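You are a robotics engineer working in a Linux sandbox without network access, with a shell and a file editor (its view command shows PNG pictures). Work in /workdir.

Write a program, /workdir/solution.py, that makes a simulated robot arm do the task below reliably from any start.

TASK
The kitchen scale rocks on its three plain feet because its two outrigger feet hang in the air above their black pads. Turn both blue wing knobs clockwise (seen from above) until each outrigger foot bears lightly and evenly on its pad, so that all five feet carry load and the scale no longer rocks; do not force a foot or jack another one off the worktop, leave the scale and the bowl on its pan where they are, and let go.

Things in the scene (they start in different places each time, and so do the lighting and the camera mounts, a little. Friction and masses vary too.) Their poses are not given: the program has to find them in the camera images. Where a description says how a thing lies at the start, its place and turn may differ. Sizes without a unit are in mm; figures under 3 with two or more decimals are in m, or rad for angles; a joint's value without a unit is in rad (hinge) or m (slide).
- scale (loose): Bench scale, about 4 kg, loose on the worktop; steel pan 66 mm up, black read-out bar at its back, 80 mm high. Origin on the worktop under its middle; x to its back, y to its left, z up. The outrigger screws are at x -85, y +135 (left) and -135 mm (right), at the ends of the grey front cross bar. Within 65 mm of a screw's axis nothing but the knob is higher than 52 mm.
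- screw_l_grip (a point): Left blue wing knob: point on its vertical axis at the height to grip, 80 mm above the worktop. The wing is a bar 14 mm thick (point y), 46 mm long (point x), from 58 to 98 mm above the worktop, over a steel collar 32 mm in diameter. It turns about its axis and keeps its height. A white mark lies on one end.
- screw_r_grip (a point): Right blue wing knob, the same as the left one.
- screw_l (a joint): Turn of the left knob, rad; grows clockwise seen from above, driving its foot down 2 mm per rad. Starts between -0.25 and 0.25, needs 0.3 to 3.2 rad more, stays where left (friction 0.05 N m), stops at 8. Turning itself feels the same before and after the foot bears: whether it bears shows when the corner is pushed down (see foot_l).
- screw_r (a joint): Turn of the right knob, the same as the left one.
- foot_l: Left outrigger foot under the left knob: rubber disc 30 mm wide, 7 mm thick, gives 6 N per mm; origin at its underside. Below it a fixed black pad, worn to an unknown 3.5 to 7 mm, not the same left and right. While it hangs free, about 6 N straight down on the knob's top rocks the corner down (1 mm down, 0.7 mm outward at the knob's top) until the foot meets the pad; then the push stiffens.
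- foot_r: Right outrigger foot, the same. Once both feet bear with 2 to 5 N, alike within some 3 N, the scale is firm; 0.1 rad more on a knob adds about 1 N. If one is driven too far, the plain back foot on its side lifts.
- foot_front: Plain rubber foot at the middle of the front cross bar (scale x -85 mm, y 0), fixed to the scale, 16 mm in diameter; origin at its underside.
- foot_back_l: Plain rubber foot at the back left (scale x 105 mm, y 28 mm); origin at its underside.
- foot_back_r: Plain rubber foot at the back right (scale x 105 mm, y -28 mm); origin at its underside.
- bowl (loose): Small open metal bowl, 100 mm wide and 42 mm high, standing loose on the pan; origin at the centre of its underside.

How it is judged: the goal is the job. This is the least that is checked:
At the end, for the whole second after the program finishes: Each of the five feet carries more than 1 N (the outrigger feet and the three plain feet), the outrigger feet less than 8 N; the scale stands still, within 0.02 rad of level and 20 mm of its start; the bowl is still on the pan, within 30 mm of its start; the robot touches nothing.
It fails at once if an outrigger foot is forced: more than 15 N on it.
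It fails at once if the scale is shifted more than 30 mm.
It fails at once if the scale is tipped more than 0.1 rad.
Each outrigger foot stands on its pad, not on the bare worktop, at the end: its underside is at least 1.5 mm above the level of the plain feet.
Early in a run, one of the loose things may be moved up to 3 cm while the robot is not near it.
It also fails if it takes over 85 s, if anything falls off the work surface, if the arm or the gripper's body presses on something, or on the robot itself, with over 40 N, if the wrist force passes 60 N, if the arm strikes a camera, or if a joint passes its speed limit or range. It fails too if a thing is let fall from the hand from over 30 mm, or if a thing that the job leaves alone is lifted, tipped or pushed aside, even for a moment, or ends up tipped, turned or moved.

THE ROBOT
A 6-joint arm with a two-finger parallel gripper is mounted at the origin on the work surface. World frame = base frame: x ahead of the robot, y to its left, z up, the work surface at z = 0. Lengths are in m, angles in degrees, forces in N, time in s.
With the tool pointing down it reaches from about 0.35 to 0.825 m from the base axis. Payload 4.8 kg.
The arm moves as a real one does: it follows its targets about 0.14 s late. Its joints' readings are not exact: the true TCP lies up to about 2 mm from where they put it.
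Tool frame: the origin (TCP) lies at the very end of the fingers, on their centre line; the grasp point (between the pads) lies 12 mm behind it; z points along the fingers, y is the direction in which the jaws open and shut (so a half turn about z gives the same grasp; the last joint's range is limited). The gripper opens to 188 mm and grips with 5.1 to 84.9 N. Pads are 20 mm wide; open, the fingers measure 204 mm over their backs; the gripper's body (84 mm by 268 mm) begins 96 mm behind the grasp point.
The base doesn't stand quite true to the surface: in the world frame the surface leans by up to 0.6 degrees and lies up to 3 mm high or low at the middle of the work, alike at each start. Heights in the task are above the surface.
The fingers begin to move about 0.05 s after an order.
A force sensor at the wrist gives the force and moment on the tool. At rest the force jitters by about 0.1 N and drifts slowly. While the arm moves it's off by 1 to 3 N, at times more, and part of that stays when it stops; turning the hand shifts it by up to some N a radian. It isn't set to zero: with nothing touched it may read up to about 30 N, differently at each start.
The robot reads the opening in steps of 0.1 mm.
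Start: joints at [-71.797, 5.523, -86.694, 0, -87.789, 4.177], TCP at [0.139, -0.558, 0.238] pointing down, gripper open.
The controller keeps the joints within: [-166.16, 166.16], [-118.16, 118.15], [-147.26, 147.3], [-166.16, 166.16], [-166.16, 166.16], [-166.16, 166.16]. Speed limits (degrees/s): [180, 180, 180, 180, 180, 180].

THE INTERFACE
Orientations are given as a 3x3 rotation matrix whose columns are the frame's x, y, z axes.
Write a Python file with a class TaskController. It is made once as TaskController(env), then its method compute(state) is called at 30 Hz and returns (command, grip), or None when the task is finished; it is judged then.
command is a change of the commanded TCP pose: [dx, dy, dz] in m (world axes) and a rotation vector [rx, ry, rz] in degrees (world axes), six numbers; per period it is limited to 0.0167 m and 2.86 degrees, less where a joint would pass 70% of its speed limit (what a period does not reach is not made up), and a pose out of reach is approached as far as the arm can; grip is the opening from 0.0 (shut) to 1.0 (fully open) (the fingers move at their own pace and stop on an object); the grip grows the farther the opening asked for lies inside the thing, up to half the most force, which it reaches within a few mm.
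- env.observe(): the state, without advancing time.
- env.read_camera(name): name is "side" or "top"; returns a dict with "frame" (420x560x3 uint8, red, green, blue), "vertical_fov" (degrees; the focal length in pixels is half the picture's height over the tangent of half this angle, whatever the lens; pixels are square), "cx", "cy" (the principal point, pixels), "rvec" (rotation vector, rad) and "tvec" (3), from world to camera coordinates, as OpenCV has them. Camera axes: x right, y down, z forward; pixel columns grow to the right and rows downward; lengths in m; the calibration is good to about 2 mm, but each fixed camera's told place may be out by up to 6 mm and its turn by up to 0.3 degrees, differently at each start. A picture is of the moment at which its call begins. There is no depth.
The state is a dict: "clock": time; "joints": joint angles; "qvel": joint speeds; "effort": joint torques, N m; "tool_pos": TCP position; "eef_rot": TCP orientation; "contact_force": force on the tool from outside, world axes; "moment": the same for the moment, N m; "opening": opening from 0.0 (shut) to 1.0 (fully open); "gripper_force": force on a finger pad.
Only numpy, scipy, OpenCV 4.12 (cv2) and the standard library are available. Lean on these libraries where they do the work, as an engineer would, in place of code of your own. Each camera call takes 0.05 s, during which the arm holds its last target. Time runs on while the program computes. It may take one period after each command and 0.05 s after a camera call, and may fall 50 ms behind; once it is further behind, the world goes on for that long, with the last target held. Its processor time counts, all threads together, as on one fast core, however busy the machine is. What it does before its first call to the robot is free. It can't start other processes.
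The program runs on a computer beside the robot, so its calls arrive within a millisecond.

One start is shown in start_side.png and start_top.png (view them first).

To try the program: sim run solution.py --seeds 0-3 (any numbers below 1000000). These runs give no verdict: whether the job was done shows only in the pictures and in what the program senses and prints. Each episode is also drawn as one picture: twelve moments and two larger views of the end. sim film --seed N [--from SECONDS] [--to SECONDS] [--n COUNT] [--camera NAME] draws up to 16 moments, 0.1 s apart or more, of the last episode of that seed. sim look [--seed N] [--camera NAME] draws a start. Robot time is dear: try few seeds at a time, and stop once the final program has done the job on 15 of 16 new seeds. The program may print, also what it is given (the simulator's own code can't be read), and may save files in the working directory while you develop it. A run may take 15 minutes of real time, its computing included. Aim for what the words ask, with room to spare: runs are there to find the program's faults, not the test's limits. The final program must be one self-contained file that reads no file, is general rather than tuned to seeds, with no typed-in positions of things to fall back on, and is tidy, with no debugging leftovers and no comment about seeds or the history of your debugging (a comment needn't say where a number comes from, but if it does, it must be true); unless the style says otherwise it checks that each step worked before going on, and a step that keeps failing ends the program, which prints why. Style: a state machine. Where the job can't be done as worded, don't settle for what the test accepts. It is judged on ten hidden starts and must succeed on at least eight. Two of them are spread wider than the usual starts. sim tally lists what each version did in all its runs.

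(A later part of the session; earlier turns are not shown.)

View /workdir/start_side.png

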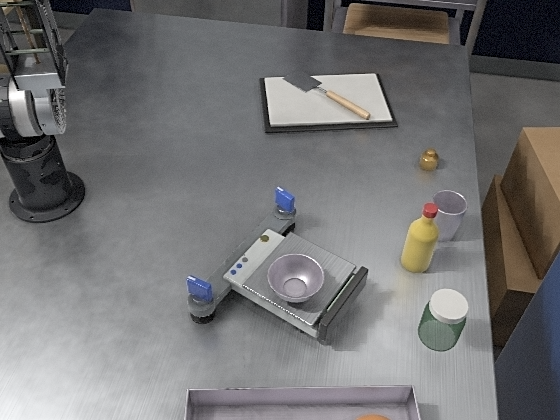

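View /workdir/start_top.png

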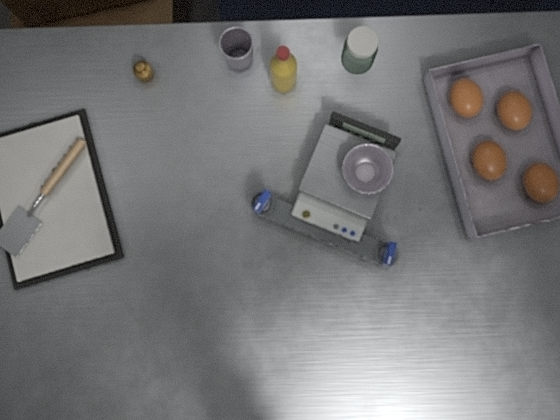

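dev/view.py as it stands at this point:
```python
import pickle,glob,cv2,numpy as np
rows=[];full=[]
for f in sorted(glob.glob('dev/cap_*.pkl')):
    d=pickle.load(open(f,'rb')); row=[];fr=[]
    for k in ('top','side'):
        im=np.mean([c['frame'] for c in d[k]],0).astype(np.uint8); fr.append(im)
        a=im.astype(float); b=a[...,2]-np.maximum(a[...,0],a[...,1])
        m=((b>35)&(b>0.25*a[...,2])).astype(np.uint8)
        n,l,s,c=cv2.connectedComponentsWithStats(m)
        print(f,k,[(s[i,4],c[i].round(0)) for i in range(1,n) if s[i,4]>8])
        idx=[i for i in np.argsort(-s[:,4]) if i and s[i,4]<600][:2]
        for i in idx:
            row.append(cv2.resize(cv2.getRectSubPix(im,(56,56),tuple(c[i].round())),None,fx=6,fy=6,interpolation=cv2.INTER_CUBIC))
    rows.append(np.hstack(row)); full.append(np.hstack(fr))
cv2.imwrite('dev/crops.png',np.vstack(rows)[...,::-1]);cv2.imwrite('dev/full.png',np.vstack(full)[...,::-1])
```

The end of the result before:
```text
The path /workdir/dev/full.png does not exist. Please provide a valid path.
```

```bash
cd /workdir; cat > dev/view.py <<'E'
import pickle,glob,cv2,numpy as np
def KRt(c):
    f=210/np.tan(np.radians(c['vertical_fov']/2)); return np.array([[f,0,c['cx']],[0,f,c['cy']],[0,0,1]]),cv2.Rodrigues(c['rvec'])[0],c['tvec']
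rows=[];full=[]
for f in sorted(glob.glob('dev/cap_*.pkl')):
    d=pickle.load(open(f,'rb')); row=[];fr=[]
    for k in ('top','side'):
        im=np.mean([c['frame'] for c in d[k]],0).astype(np.uint8); fr.append(im)
        K,R,t=KRt(d[k][0])
        print(k,-R.T@t, np.std([c['frame'] for c in d[k]],0).mean())
        if k=='top':
            a=im.astype(float); b=a[...,2]-np.maximum(a[...,0],a[...,1])
            n,l,s,c=cv2.connectedComponentsWithStats((b>30).astype(np.uint8))
            P=[]
            for i in np.argsort(-s[:,4])[1:3]:
                r=R.T@np.linalg.solve(K,[*c[i],1]);o=-R.T@t;P.append(o+r*(0.09-o[2])/r[2])
            print(P,np.linalg.norm(P[0]-P[1]))
        for p in P:
            u=K@(R@p+t)
            row.append(cv2.resize(cv2.getRectSubPix(im,(56,56),tuple((u[:2]/u[2]).round())),None,fx=6,fy=6,interpolation=cv2.INTER_CUBIC))
    rows.append(np.hstack(row)); full.append(np.hstack(fr))
cv2.imwrite('dev/crops.png',np.vstack(rows)[...,::-1]);cv2.imwrite('dev/full.png',np.vstack(full)[...,::-1])
E
python3 dev/view.py
```

View /workdir/dev/crops.png

View /workdir/dev/full.png

```text
top [ 0.371428   -0.01926796  1.23045291] 2.7731196256526083
[array([ 0.54529334, -0.23776111,  0.09      ]), array([0.50049672, 0.02932039, 0.09      ])] 0.2708122302740057
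side [ 0.62733298 -0.79811231  0.88148877] 2.4259839861224965
top [ 0.36437271 -0.02990197  1.20316259] 2.560546459790411
[array([0.56025074, 0.14152647, 0.09      ]), array([ 0.45480053, -0.1055486 ,  0.09      ])] 0.26863699314694667
side [ 0.64778363 -0.82196394  0.88063303] 2.5664590556184037
top [ 0.34694576 -0.01940339  1.22432432] 2.526475698095899
[array([ 0.53485892, -0.17949239,  0.09      ]), array([0.48341309, 0.08340709, 0.09      ])] 0.26788581659708577
side [ 0.64740443 -0.80768564  0.89510302] 2.246122853093775
top [ 0.35839507 -0.00246671  1.22965025] 2.62233465519761
[array([ 0.46823004, -0.14440193,  0.09      ]), array([0.51228847, 0.12293709, 0.09      ])] 0.2709451825911424
side [ 0.64375942 -0.80383068  0.91688711] 2.5518100396187005
```

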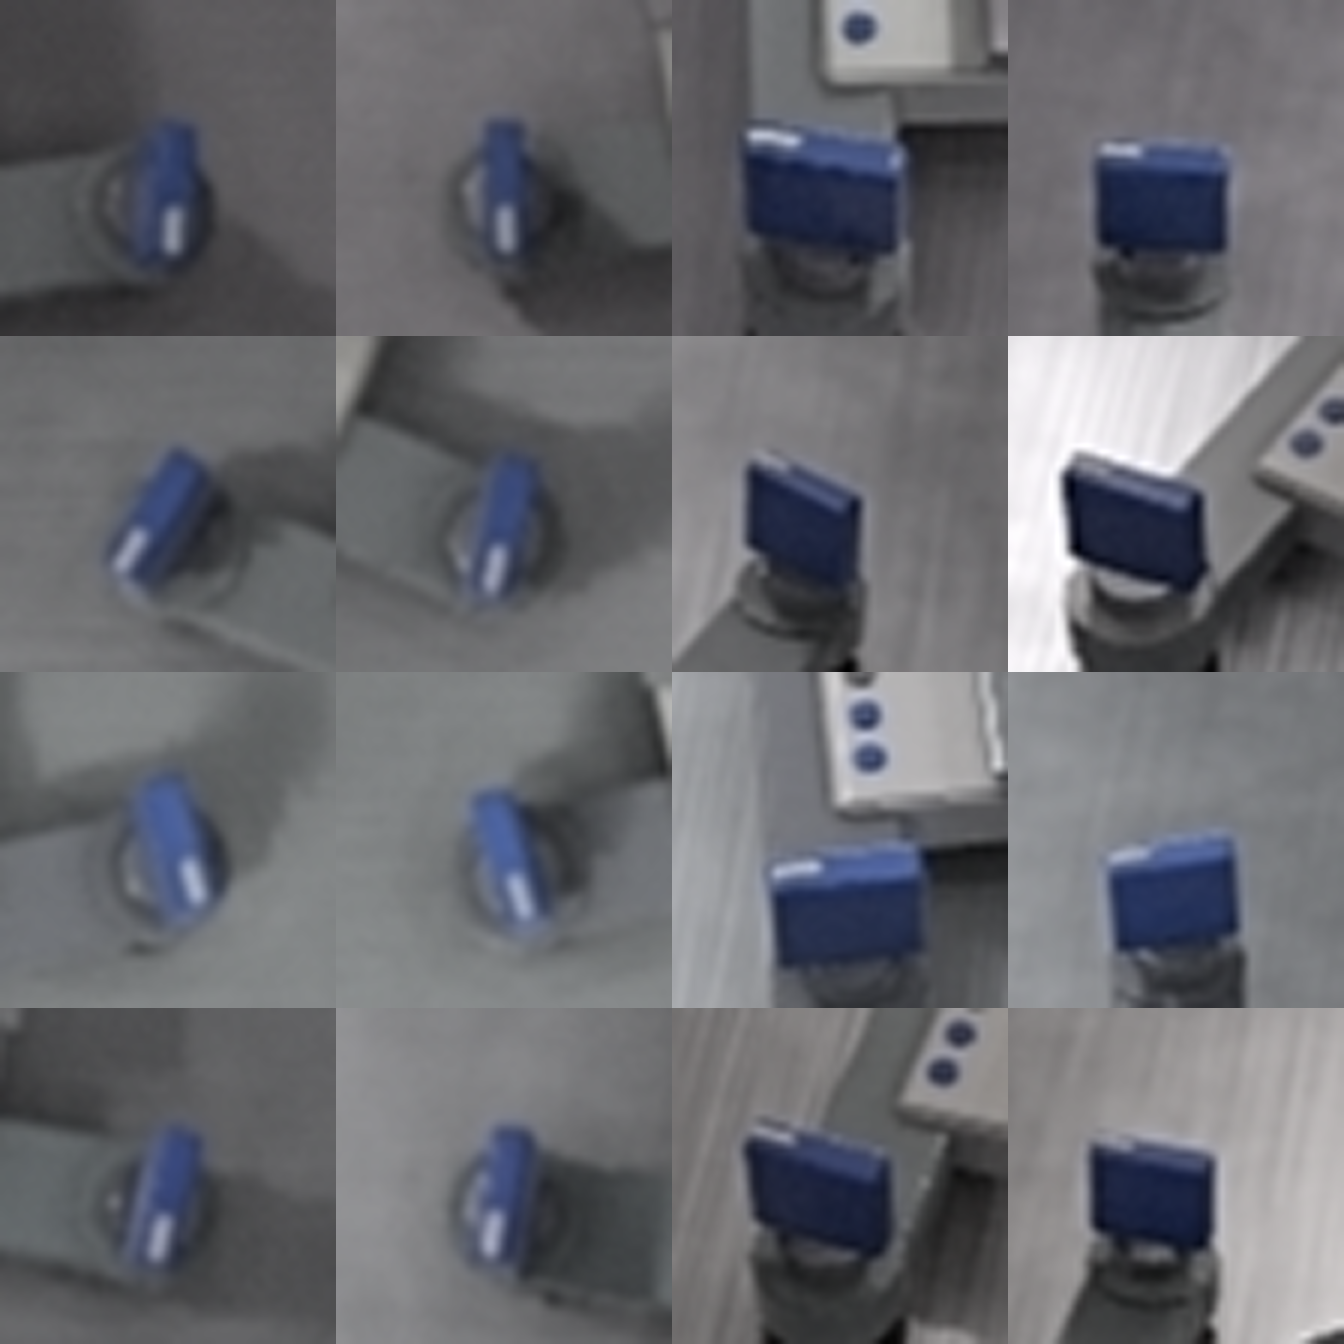

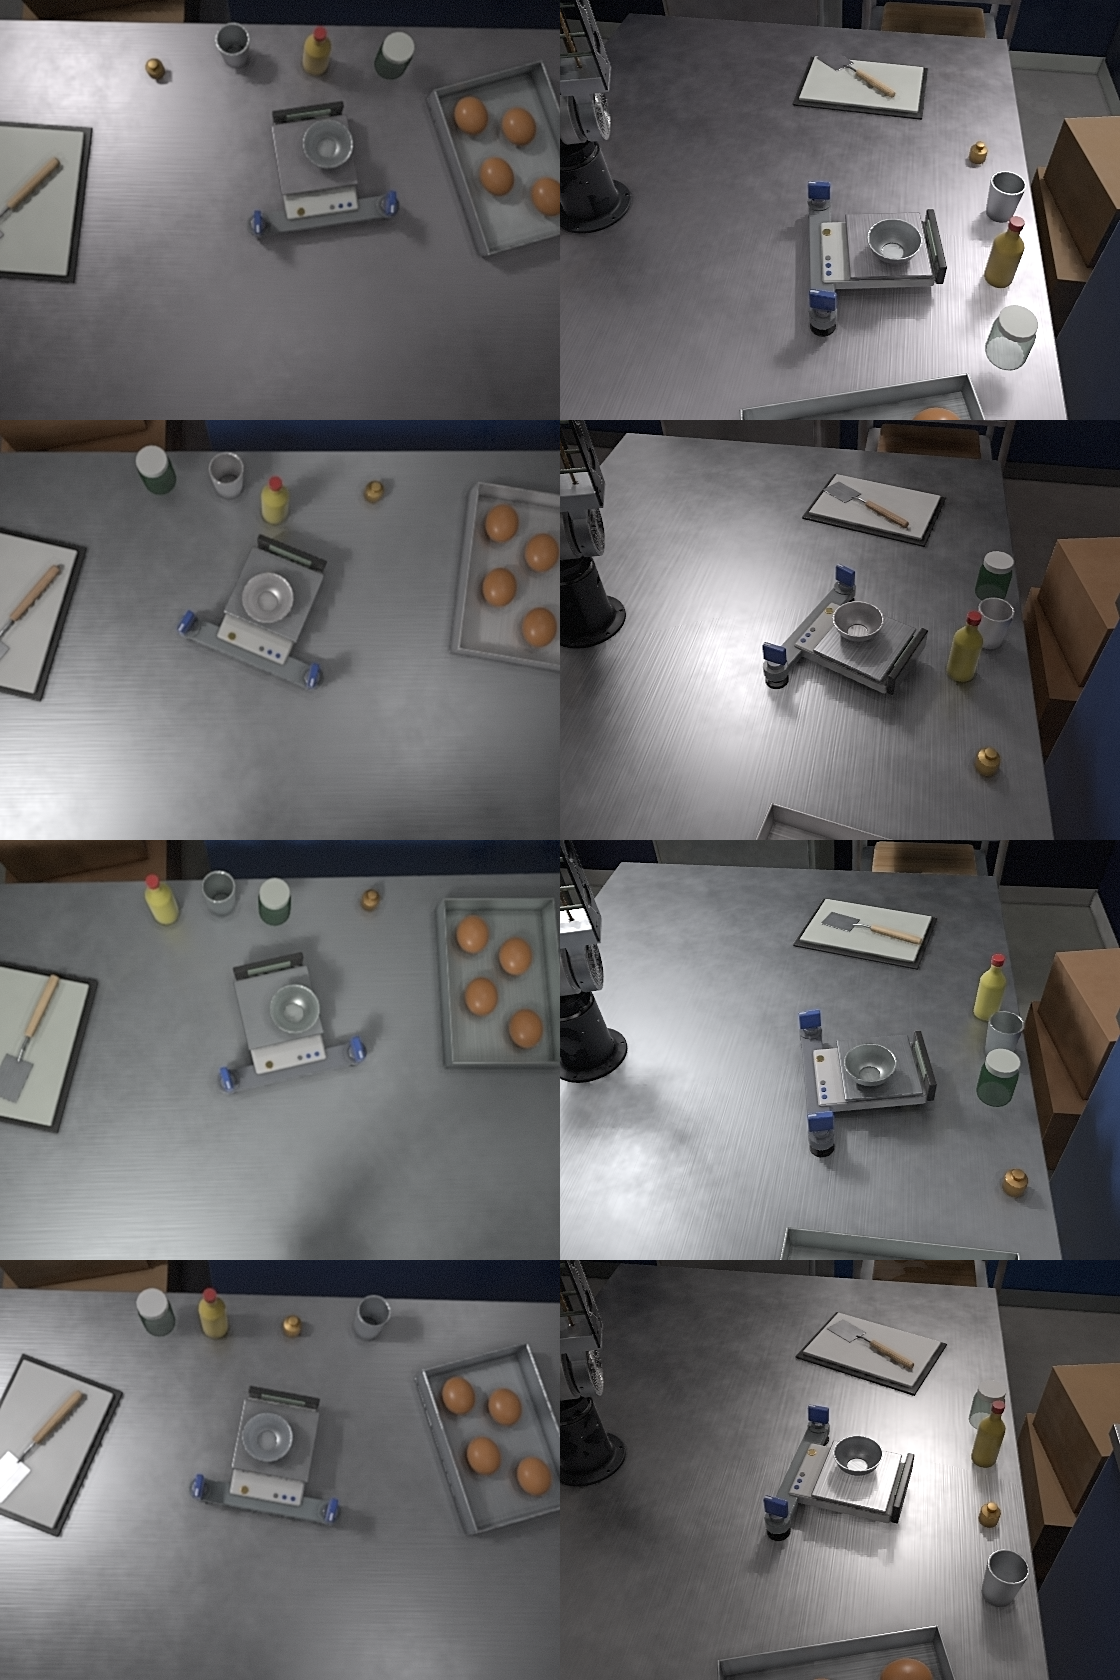

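```bash
cd /workdir; cat > dev/vis.py <<'E'
import itertools
from dataclasses import dataclass
from enum import Enum, auto

import cv2
import numpy as np
from scipy.optimize import least_squares
from scipy.spatial.transform import Rotation
from scipy.special import expit

WING_LENGTH, WING_THICKNESS = 0.046, 0.014
WING_BOTTOM, WING_TOP = 0.058, 0.098
KNOB_SPACING = 0.270


def heading(angle):
    """Horizontal unit vector at the given angle about world z."""
    return np.array([np.cos(angle), np.sin(angle), 0.0])


class View:
    """A few averaged frames of one camera, reduced to how blue each pixel is."""

    def __init__(self, env, name, frames=3):
        shots = [env.read_camera(name) for _ in range(frames)]
        shot = shots[0]
        image = sum(s["frame"].astype(np.float32) for s in shots) / frames
        grey = np.median(image[::8, ::8].reshape(-1, 3), axis=0)
        red, green, blue = cv2.split(image * (grey.mean() / grey))
        self.blueness = blue - (red + green) / 2
        self.mask = ((self.blueness > 12) & (self.blueness > 0.2 * blue)).astype(np.uint8)
        focal = image.shape[0] / 2 / np.tan(np.radians(shot["vertical_fov"]) / 2)
        intrinsics = np.array([[focal, 0, shot["cx"]], [0, focal, shot["cy"]], [0, 0, 1]])
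        rotation = Rotation.from_rotvec(np.array(shot["rvec"])).as_matrix()
        self.origin = -rotation.T @ shot["tvec"]
        self.matrix = intrinsics @ rotation

    def project(self, points):
        rays = (points - self.origin) @ self.matrix.T
        return rays[..., :2] / rays[..., 2:]

    def blue_spots(self):
        """Blue blobs of about a wing's size, as (point at the wings' height, pixel count)."""
        _, _, stats, centres = cv2.connectedComponentsWithStats(self.mask)
        spots = []
        for area, centre in zip(stats[1:, cv2.CC_STAT_AREA], centres[1:]):
            if 40 <= area <= 900:
                ray = np.linalg.solve(self.matrix, [*centre, 1.0])
                drop = (WING_BOTTOM + WING_TOP) / 2 - self.origin[2]
                spots.append((self.origin + ray * drop / ray[2], area))
        return spots

    def _coverage(self, pixels, pose, xs, ys, zs):
        """Soft silhouette of a box given in the frame of a wing at pose (x, y, angle)."""
        axes = np.array([heading(pose[2]), heading(pose[2] + np.pi / 2), [0, 0, 1]])
        corners = self.project(np.array(list(itertools.product(xs, ys, zs))) @ axes + [*pose[:2], 0])
        hull = corners[cv2.convexHull(corners.astype(np.float32), returnPoints=False).ravel()]
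        edges = np.roll(hull, -1, axis=0) - hull
        inward = edges[:, ::-1] * [-1, 1] / np.linalg.norm(edges, axis=1, keepdims=True)
        return expit(2.0 * (pixels @ inward.T - (hull * inward).sum(axis=1)).min(axis=1))

    def fit_wing(self, guess):
        """Fit a wing's outline; returns its (x, y, angle) and the share of the blue it explains."""
        u, v = self.project(np.array([*guess[:2], (WING_BOTTOM + WING_TOP) / 2])).astype(int)
        rows, cols = np.mgrid[v - 20:v + 21, u - 20:u + 21].reshape(2, -1)
        height, width = self.blueness.shape
        seen = self.blueness[rows.clip(0, height - 1), cols.clip(0, width - 1)].astype(float)
        pixels = np.column_stack([cols, rows]).astype(float)
        xs = np.array([-0.5, 0.5]) * WING_LENGTH
        ys = np.array([-0.5, 0.5]) * WING_THICKNESS

        def residual(pose):
            body = self._coverage(pixels, pose, xs, ys, (WING_BOTTOM, WING_TOP))
            top = self._coverage(pixels, pose, xs, ys, (WING_TOP,))
            mark = self._coverage(pixels, pose, (-0.022, -0.007), ys / 2, (WING_TOP,))
            layers = np.column_stack([body, top, mark, np.ones_like(body)])
            return layers @ np.linalg.lstsq(layers, seen, rcond=None)[0] - seen

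        fit = least_squares(residual, guess, x_scale=(0.002, 0.002, 0.1), ftol=1e-4, max_nfev=20)
        return fit.x, 1 - fit.fun.var() / max(seen.var(), 1e-6)
E
cat > dev/tv.py <<'E'
from vis import *
import pickle,glob,time
class Env:
    def __init__(s,d): s.d=d;s.i=0
    def read_camera(s,n): s.i+=1; return s.d[n][s.i%4]
for f in sorted(glob.glob('dev/cap_*.pkl')):
    e=Env(pickle.load(open(f,'rb'))); t=time.process_time()
    T,S=View(e,'top'),View(e,'side')
    sp=sorted(T.blue_spots(),key=lambda s:s[0][1]); ss=S.blue_spots()
    print([(p.round(3),a) for p,a in sp],[(p.round(3),a) for p,a in ss])
    d=sp[1][0]-sp[0][0]; yaw=np.arctan2(d[1],d[0])-np.pi/2; o=[]
    for p,_ in sp:
        a,q=T.fit_wing([*p[:2],yaw]); p2=min(ss,key=lambda s:np.linalg.norm(s[0]-p))[0]; b,q2=S.fit_wing([*p2[:2],a[2]]); o.append((a,b))
        print('  ',(a*[1e3,1e3,57.3]).round(1),round(q,2),(b*[1e3,1e3,57.3]).round(1),round(q2,2),np.degrees(yaw))
    print([np.linalg.norm((o[0][i]-o[1][i])[:2]) for i in (0,1)],time.process_time()-t)
E
python3 dev/tv.py
```

```text
[(array([ 0.54 , -0.239,  0.078]), np.int32(226)), (array([0.497, 0.028, 0.078]), np.int32(142))] [(array([1.064, 0.893, 0.078]), np.int32(316)), (array([0.496, 0.026, 0.078]), np.int32(376)), (array([ 1.046, -0.1  ,  0.078]), np.int32(892)), (array([ 0.541, -0.237,  0.078]), np.int32(486)), (array([ 1.003, -0.336,  0.078]), np.int32(41)), (array([ 0.978, -0.373,  0.078]), np.int32(161))]
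   [ 538.  -237.6   -3.7] 0.94 [ 539.8 -237.2   -4.9] 0.93 9.149497324269483
   [492.3  28.3   3.6] 0.93 [495.3  27.6   2.7] 0.93 9.149497324269483
[np.float64(0.26982218563792404), np.float64(0.26846108701777743)] 0.13052392800000012
[(array([ 0.452, -0.106,  0.078]), np.int32(179)), (array([0.558, 0.143, 0.078]), np.int32(209))] [(array([1.249, 0.921, 0.078]), np.int32(269)), (array([0.548, 0.142, 0.078]), np.int32(308)), (array([ 0.443, -0.107,  0.078]), np.int32(355))]
   [ 447.5 -103.7  -13.7] 0.94 [ 441.2 -104.1  -23.3] 0.91 -22.94041918196887
   [554.1 144.2 -29.4] 0.95 [546.8 145.1 -37.5] 0.94 -22.94041918196887
[np.float64(0.26992070802759804), np.float64(0.2705861821833527)] 0.14722547100000005
[(array([ 0.936, -0.296,  0.078]), np.int32(65)), (array([ 0.535, -0.182,  0.078]), np.int32(255)), (array([0.481, 0.082, 0.078]), np.int32(200))] [(array([0.485, 0.067, 0.078]), np.int32(368)), (array([ 0.541, -0.196,  0.078]), np.int32(470))]
   [ 969.7 -281.9   80.9] 0.3 [ 539.3 -197.    13.9] 0.93 74.17126821446637
   [ 533.5 -183.2   23.8] 0.89 [ 539.2 -196.7   12.2] 0.93 74.17126821446637
   [478.   78.   36.8] 0.74 [483.4  68.6  13.9] 0.95 74.17126821446637
[np.float64(0.44724881763510527), np.float64(0.00034133363442436583)] 0.2635128629999999
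[(array([ 0.465, -0.145,  0.078]), np.int32(204)), (array([0.509, 0.122, 0.078]), np.int32(167))] [(array([0.489, 0.774, 0.078]), np.int32(296)), (array([0.922, 0.815, 0.078]), np.int32(200)), (array([0.505, 0.124, 0.078]), np.int32(330)), (array([ 0.462, -0.142,  0.078]), np.int32(393))]
   [ 461.7 -143.1  -12.9] 0.93 [ 460.9 -141.8  -15.6] 0.91 -9.476306654008116
   [505.3 123.6  -7.1] 0.94 [503.7 128.2  -9.5] 0.93 -9.476306654008116
[np.float64(0.2702619200865626), np.float64(0.27337593782904873)] 0.10675111300000006
```

```bash
cd /workdir; cat > dev/tv.py <<'E'
from vis import *
import pickle,glob,time
class Env:
    def __init__(s,d): s.d=d;s.i=0
    def read_camera(s,n): s.i+=1; return s.d[n][s.i%4]
rows=[]
def crop(V,im,pose):
    c=V.project(np.array([*pose[:2],.078])).round().astype(int)
    o=[]
    for I in (im,np.repeat((V.blueness*3+40).clip(0,255)[...,None],3,2)):
        a=cv2.resize(I[c[1]-20:c[1]+20,c[0]-20:c[0]+20].astype(np.uint8),None,fx=5,fy=5,interpolation=cv2.INTER_NEAREST)
        ax=np.array([heading(pose[2]), heading(pose[2] + np.pi / 2), [0, 0, 1]])
        for z in (.058,.098):
            P=np.array([[-.023,-.007,z],[.023,-.007,z],[.023,.007,z],[-.023,.007,z]])@ax+[*pose[:2],0]
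            cv2.polylines(a,[((V.project(P)-c+20.5)*5).astype(np.int32)],True,(255,255,0))
        o.append(a)
    return np.hstack(o)
for f in sorted(glob.glob('dev/cap_*.pkl')):
    e=Env(pickle.load(open(f,'rb'))); t=time.process_time()
    T,S=View(e,'top'),View(e,'side');row=[]
    sp=sorted([s for s in T.blue_spots() if s[0][0]<.8],key=lambda s:s[0][1]); ss=S.blue_spots()
    d=sp[1][0]-sp[0][0]; yaw=np.arctan2(d[1],d[0])-np.pi/2; o=[]
    for p,_ in sp:
        a,q=T.fit_wing([*p[:2],yaw]); p2=min(ss,key=lambda s:np.linalg.norm(s[0]-p))[0]; b,q2=S.fit_wing([*p2[:2],a[2]]); o.append((a,b))
        print('  ',(a*[1e3,1e3,57.3]).round(1),round(q,2),(b*[1e3,1e3,57.3]).round(1),round(q2,2),np.degrees(yaw))
        row+=[crop(T,e.d['top'][0]['frame'],a),crop(S,e.d['side'][0]['frame'],b)]
    rows.append(np.hstack(row))
cv2.imwrite('dev/crops.png',np.vstack(rows)[...,::-1])
E
python3 dev/tv.py
```

View /workdir/dev/crops.png

```text
   [ 538.  -237.6   -3.7] 0.94 [ 539.8 -237.2   -4.9] 0.93 9.149497324269483
   [492.3  28.3   3.6] 0.93 [495.3  27.6   2.7] 0.93 9.149497324269483
   [ 447.5 -103.7  -13.7] 0.94 [ 441.2 -104.1  -23.3] 0.91 -22.94041918196887
   [554.1 144.2 -29.4] 0.95 [546.8 145.1 -37.5] 0.94 -22.94041918196887
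   [ 532.5 -181.6   14.2] 0.94 [ 539.2 -196.7   12.2] 0.93 11.602995347952467
   [476.8  81.3  16.3] 0.94 [483.3  68.6  13.8] 0.95 11.602995347952467
   [ 461.7 -143.1  -12.9] 0.93 [ 460.9 -141.8  -15.6] 0.91 -9.476306654008116
   [505.3 123.6  -7.1] 0.94 [503.7 128.2  -9.5] 0.93 -9.476306654008116
```

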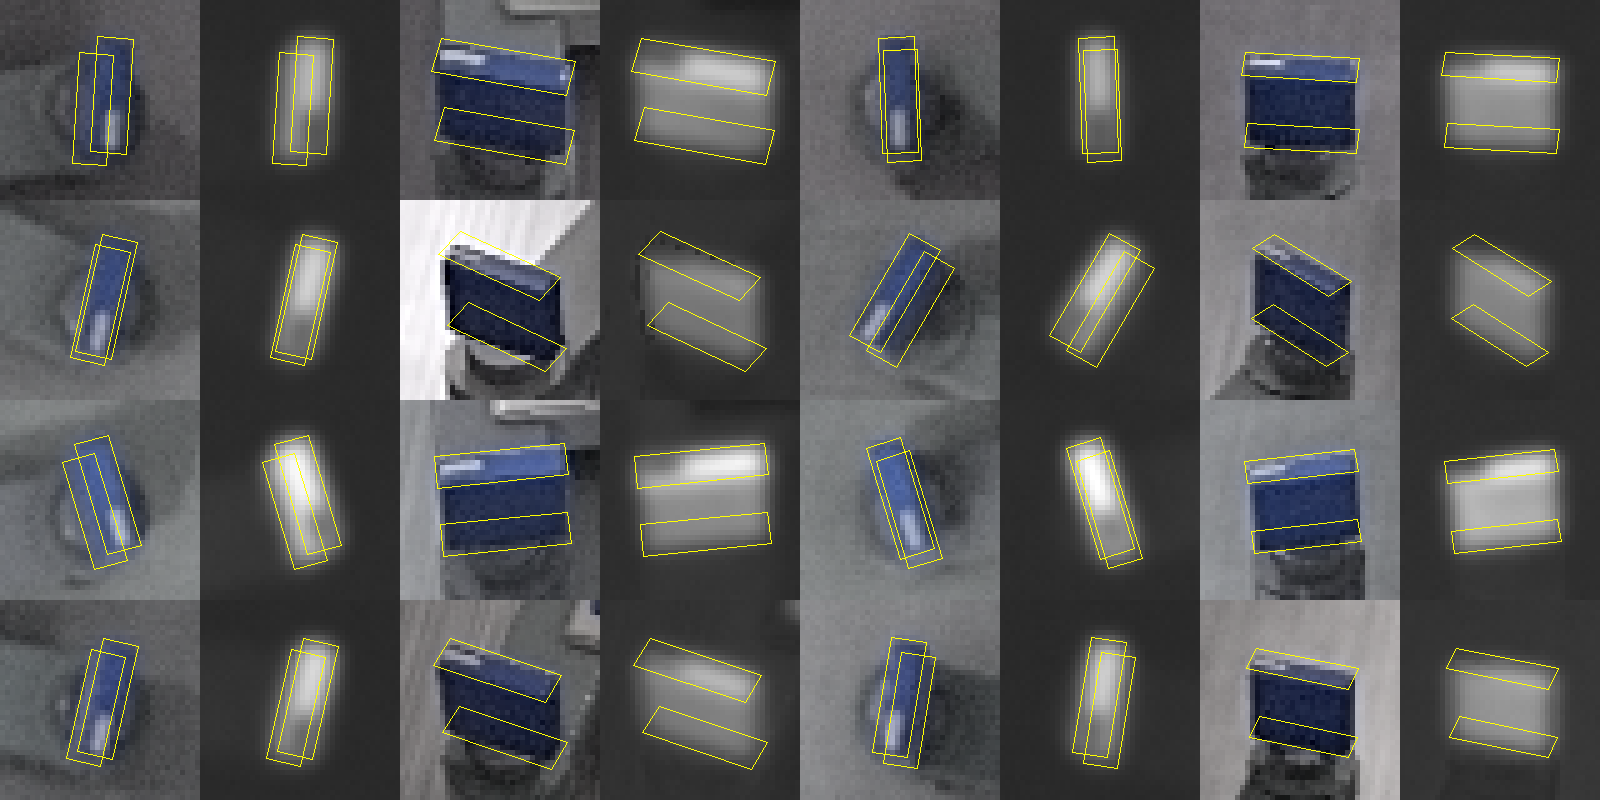

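```bash
cd /workdir; cat > dev/exp_body.py <<'E'

import pickle
DT=1/30; UP=np.array([0,0,1.]); MAX_OPENING=.188
def down(yaw): return Rotation.from_euler('xz',[np.pi,yaw])
class TaskController:
    def __init__(s,env):
        s.env=env; st=s.st=env.observe(); s.pos=st['tool_pos'].copy(); s.sent=s.pos.copy(); s.R=Rotation.from_matrix(st['eef_rot'])
        s.yaw=np.arctan2(st['eef_rot'][1,0],st['eef_rot'][0,0]); s.gap=.188; s.g=s.run(); s.log=[]; s.tag=''
    def compute(s,st):
        s.st=st; s.log.append(dict(st,tag=s.tag,cmd=s.sent.copy(),yaw=s.yaw,gap=s.gap))
        try: next(s.g)
        except StopIteration:
            pickle.dump((s.log,s.out),open('exp.pkl','wb')); return None
        d=s.pos-s.sent; s.sent=s.pos.copy(); R=down(s.yaw); r=(R*s.R.inv()).as_rotvec(degrees=True); s.R=R
        return np.r_[d,r], s.gap/MAX_OPENING
    def wait(s,t):
        for _ in range(round(t/DT)): yield
    def force(s,n=6):
        f=[]
        for _ in range(n): yield; f.append(s.st['contact_force'])
        return np.mean(f,0)
    def move(s,p,yaw=None,v=.25,w=1.2):
        p0,y0=s.pos,s.yaw; yaw=y0 if yaw is None else yaw; D=np.linalg.norm(p-p0)
        n=int(max(1.5*D/v,1.5*abs(yaw-y0)/w,np.sqrt(6*D/1.))/DT)+1
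        for i in range(1,n+1):
            u=i/n;u=u*u*(3-2*u); s.pos=p0+(p-p0)*u; s.yaw=y0+(yaw-y0)*u; yield
    def touch(s,width):
        s.tag='settle'; yield from s.wait(.3); f0=yield from s.force(); ax=heading(s.yaw+np.pi/2); s.tag='touch'
        while s.gap>width-.003:
            s.gap-=.015*DT; yield
            f=(s.st['contact_force']-f0)@ax
            if abs(f)>.8 or s.st['gripper_force']>2: break
        off=-np.sign(f)*(s.st['opening']*.188-width)/2*-1
        print('touch',f,off); yield from s.wait(.4)
        return ax*off
    def probe(s,c,v,top):
        s.tag='up'; s.gap=.03; yield from s.wait(.4); yield from s.move(c+UP*.108); s.gap=0; yield from s.wait(.6)
        s.tag='probe'; f0=yield from s.force()
        for _ in range(12): s.pos=s.pos-UP*.004*DT; yield
        f0=s.st['contact_force']
        while (s.st['contact_force']-f0)[2]<2.5 and s.pos[2]>.088: s.pos=s.pos-UP*(.004 if s.pos[2]>top+.001 else v)*DT; yield
        z0=s.pos[2]
        while (s.st['contact_force']-f0)@(UP-.7*s.out)<12 and s.pos[2]>z0-.008: s.pos=s.pos+(.7*s.out-UP)*v*DT; yield
        print('probe',z0,z0-s.pos[2]); tr=z0-s.pos[2]
        yield from s.wait(.5)
        while s.pos[2]<z0+.001: s.pos=s.pos-(.7*s.out-UP)*.003*DT; yield
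        s.tag='up';yield from s.move(c+UP*.108)
        return z0,tr
    def turn(s,c,a):
        s.tag='dn'; s.gap=.026; yield from s.wait(.4); yield from s.move(c+UP*.072); 
        c+=yield from s.touch(.014); s.tag='grip'; yield from s.move(c+UP*.072); yield from s.wait(.3); s.gap=.011; yield from s.wait(.6)
        s.tag='turn'; yield from s.move(s.pos,s.yaw-a,w=1.); yield from s.wait(.5)
    def run(s):
        T,S=View(s.env,'top'),View(s.env,'side')
        sp=sorted([q for q in T.blue_spots() if q[0][0]<.8],key=lambda s:s[0][1]); d=sp[1][0]-sp[0][0]; yaw=np.arctan2(d[1],d[0])-np.pi/2
        a,_=T.fit_wing([*sp[0][0][:2],yaw]); b,_=S.fit_wing(a); c=np.r_[(.6*a+.4*b)[:2],0]; print(a,b)
        s.out=heading(yaw-np.pi/2-.146)
        s.gap=.08; s.tag='go'; yield from s.move(c+UP*.14,a[2]-np.pi/2); yield from s.move(c+UP*.08,v=.08)
        c+=yield from s.touch(.046); s.gap=.08; s.tag='rot'; yield from s.wait(.3); yield from s.move(c+UP*.08,a[2]); s.gap=.044
        c+=yield from s.touch(.014); s.gap=.044; yield from s.move(c+UP*.08); print(c)
        z,tr=yield from s.probe(c,.002,.1)
        yield from s.turn(c,max(0,(tr-.002)/.002))
        z,tr=yield from s.probe(c,.001,z)
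        yield from s.turn(c,(tr-.001)/.002+.25)
        z,tr=yield from s.probe(c,.001,z)
E
cat dev/vis.py dev/exp_body.py > dev/exp.py; sim run dev/exp.py --seeds 1; mv exp.pkl dev/; ls pics
cat > dev/plot.py <<'E'
import cv2,numpy as np
COL=[(0,0,220),(0,150,0),(220,0,0),(0,0,0),(200,0,200),(0,160,220)]
def plot(series,title='',w=760,h=300,dots=False):
    im=np.full((h,w,3),255,np.uint8); X=np.concatenate([s[0] for s in series]);Y=np.concatenate([s[1] for s in series])
    x0,x1,y0,y1=X.min(),X.max()+1e-9,Y.min(),Y.max()+1e-9
    px=lambda x:45+(np.asarray(x)-x0)/(x1-x0)*(w-55); py=lambda y:h-20-(np.asarray(y)-y0)/(y1-y0)*(h-40)
    def ticks(a,b):
        s=10**np.floor(np.log10((b-a)/4)); s*=[k for k in (1,2,5,10) if (b-a)/s/k<13][0]; return np.arange(np.ceil(a/s)*s,b,s)
    for t in ticks(x0,x1): cv2.line(im,(int(px(t)),20),(int(px(t)),h-20),(225,)*3); cv2.putText(im,'%g'%round(t,5),(int(px(t))-10,h-5),0,.4,(0,0,0))
    for t in ticks(y0,y1): cv2.line(im,(45,int(py(t))),(w,int(py(t))),(225,)*3); cv2.putText(im,'%g'%round(t,5),(2,int(py(t))),0,.4,(0,0,0))
    for (x,y),c in zip(series,COL*5):
        P=np.c_[px(x),py(y)].astype(np.int32); cv2.polylines(im,[P],False,c,1,cv2.LINE_AA)
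        if dots:
            for p in P: cv2.circle(im,tuple(map(int,p)),1,c,-1)
    cv2.putText(im,title,(50,14),0,.5,(0,0,0)); return im
def grid(ims,n,f):
    ims=ims+[np.full_like(ims[0],255)]*(-len(ims)%n); cv2.imwrite(f,np.vstack([np.hstack(ims[i:i+n]) for i in range(0,len(ims),n)]))
E
cat > dev/pe.py <<'E'
from plot import *
import pickle,itertools
L,out=pickle.load(open('dev/exp.pkl','rb')); ims=[]
A=lambda g,k:np.array([r[k] for r in g])
t=A(L,'clock');F=A(L,'contact_force');F=F-F[0]
ims.append(plot([(t,F[:,i]) for i in range(3)],'all',600)); E=((A(L,'tool_pos')-A(L,'cmd'))*1e3).clip(-2,2); ims.append(plot([(t,E[:,i]) for i in range(3)],'err',600))
for tag,g in itertools.groupby(L,lambda r:r['tag']):
    g=list(g);t=A(g,'clock');F=A(g,'contact_force');F=F-F[:4].mean(0);P=A(g,'tool_pos')*1e3
    if tag=='probe':
        ims.append(plot([(t,F@out),(t,F[:,2]),(t,F[:,2]-.73*F@out),(t,P[:,2]-98)],'probe',600))
        m=P[:,2]<102; ims.append(plot([(-P[m,2],(F[:,2]-.73*F@out)[m])],'Q vs depth',600,dots=True))
    if tag in('touch','turn'):
        M=A(g,'moment');ims.append(plot([(t,F[:,i]) for i in range(3)]+[(t,A(g,'gripper_force')/(1 if tag=='touch' else 10)),(t,A(g,'opening')*188-A(g,'gap')*1e3),(t,(M[:,2]-M[0,2])*20)],tag,600))
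grid(ims,3,'dev/p.png')
E
python3 dev/pe.py
```

View /workdir/dev/p.png

```text
seed 1: ran (58.93 s)
  peaks (forces smoothed over 0.04 s; joint_speed as a share of its limit): {'wrist_N': 12.92, 'joint_speed': 0.38}
  printed:
    [ 0.53250596 -0.18159624  0.2469722 ] [ 0.53764657 -0.18568237  0.35524565]
    touch 1.214711838702764 0.0016075573979591855
    touch -0.8382440416324947 -0.010593526785714284
    [ 0.53871077 -0.19310978  0.        ]
    probe 0.09426666666666605 0.006200000000000608
    touch -1.1386257213706323 -0.0005985331632653058
    probe 0.09450000000000015 0.0028333333333330213
    touch -0.09621527757092951 4.441964285714292e-05
    probe 0.09533333333333342 0.0022999999999997467
seed 1 drawn, picture: /workdir/pics/film_5_1.png
1 run
film_5_1.png
```

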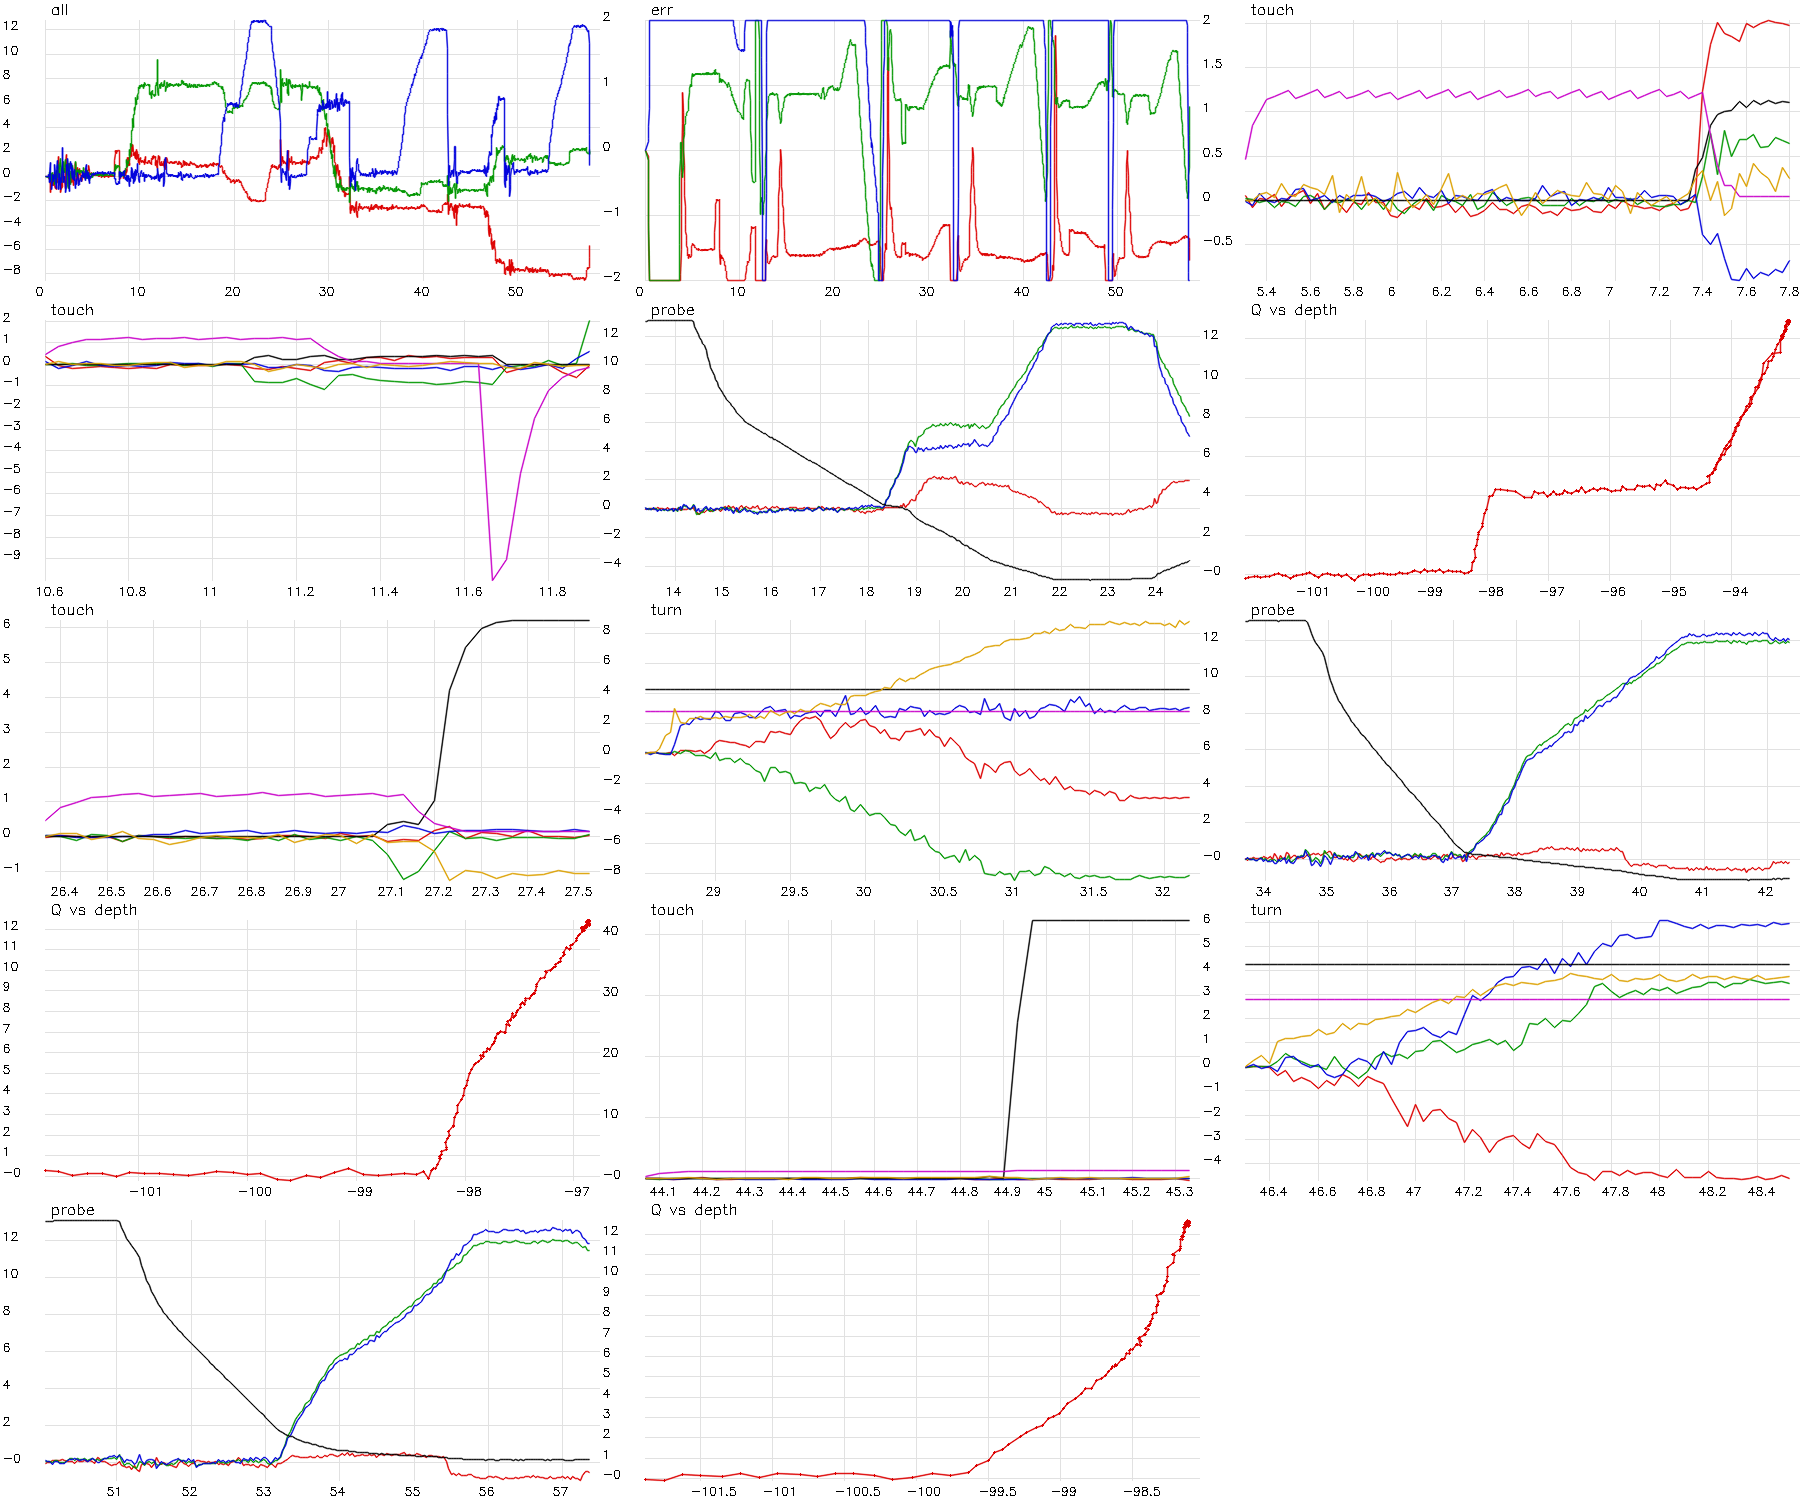

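```bash
cd /workdir; cat > dev/pe2.py <<'E'
from plot import *
import pickle
L,out=pickle.load(open('dev/exp.pkl','rb')); ims=[]
A=lambda k:np.array([r[k] for r in L])
t=A('clock');R=A('eef_rot');F=np.einsum('nji,nj->ni',R,A('contact_force'));F-=F[0];M=np.einsum('nji,nj->ni',R,A('moment'));M-=M[0]
ims.append(plot([(t,F[:,i]) for i in range(3)],'F tool',1700));ims.append(plot([(t,M[:,i]) for i in range(3)],'M tool',1700))
E=((A('tool_pos')-A('cmd'))*1e3).clip(-3,6); ims.append(plot([(t,E[:,i]) for i in range(3)],'err',1700))
ims.append(plot([(t,np.degrees(R[:,0,2])),(t,np.degrees(R[:,1,2])),(t,np.degrees(np.unwrap(np.arctan2(R[:,1,0],R[:,0,0]))-A('yaw')).clip(-1,1))],'tilt',1700))
grid(ims,1,'dev/p.png')
for r in L:
    if 27.05<r['clock']<27.4 or 27.95<r['clock']<28.3 or 44.8<r['clock']<45.1 or r['clock']<.8 and 1: print(round(r['clock'],2),round(r['gap']*1e3,2),round(r['opening']*188,2),round(r['gripper_force'],2))
print(L[-1])
E
python3 dev/pe2.py
```

View /workdir/dev/p.png

View /workdir/pics/film_5_1.png

```text
0.0 188.0 187.98 0.0
0.33 80.0 187.98 0.0
0.37 80.0 187.04 0.0
0.4 80.0 182.72 0.0
0.43 80.0 176.52 0.0
0.47 80.0 169.39 0.0
0.5 80.0 161.79 0.0
0.53 80.0 153.96 0.0
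0.57 80.0 146.01 0.0
0.6 80.0 138.06 0.0
0.63 80.0 129.99 0.0
0.67 80.0 121.93 0.0
0.7 80.0 113.86 0.0
0.73 80.0 105.79 0.0
0.77 80.0 97.73 0.0
27.07 15.0 16.25 0.0
27.1 14.5 15.66 0.34
27.13 14.0 15.2 0.45
27.17 14.0 14.73 0.34
27.2 14.0 14.38 1.03
27.23 14.0 14.26 4.2
27.27 14.0 14.14 5.43
27.3 14.0 14.14 5.97
27.33 14.0 14.14 6.14
27.37 14.0 14.14 6.19
27.97 11.0 13.79 42.25
28.0 11.0 13.79 42.22
28.03 11.0 13.79 42.23
28.07 11.0 13.79 42.23
28.1 11.0 13.79 42.23
28.13 11.0 13.79 42.23
28.17 11.0 13.79 42.23
28.2 11.0 13.79 42.23
28.23 11.0 13.79 42.23
28.27 11.0 13.79 42.23
44.83 14.0 15.2 0.0
44.87 13.5 14.73 0.39
44.9 13.0 14.14 0.0
44.93 12.5 13.91 25.59
44.97 12.5 13.79 42.45
45.0 12.5 13.79 42.45
45.03 12.5 13.79 42.45
45.07 12.5 13.79 42.45
{'clock': 57.6333, 'joints': array([-15.71401826,   8.60863472, -98.40205549,   0.25311702,
       -73.2354561 , 157.20759547]), 'qvel': array([ 0.08455082, -0.94402105,  1.68121643,  1.1138416 , -5.20153003,
        0.19362145]), 'effort': array([  0.12850112, -35.4250497 ,  23.63762346,  -0.21325888,
        -1.45956216,   0.0538565 ]), 'tool_pos': array([ 0.53719584, -0.19303444,  0.09943759]), 'eef_rot': array([[-0.99253234, -0.12194517, -0.00298723],
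       [-0.12195957,  0.99252127,  0.00523464],
       [ 0.00232655,  0.00555987, -0.99998184]]), 'contact_force': array([ -2.87101457, -14.94367966,  -6.99983002]), 'moment': array([-0.0492542 , -0.45352951,  0.28001981]), 'gripper_force': 0.5518836714327335, 'opening': 0.0024872448979591836, 'tag': 'up', 'cmd': array([ 0.53889976, -0.19370252,  0.108     ]), 'yaw': np.float64(-3.0196944680588502), 'gap': 0}
```

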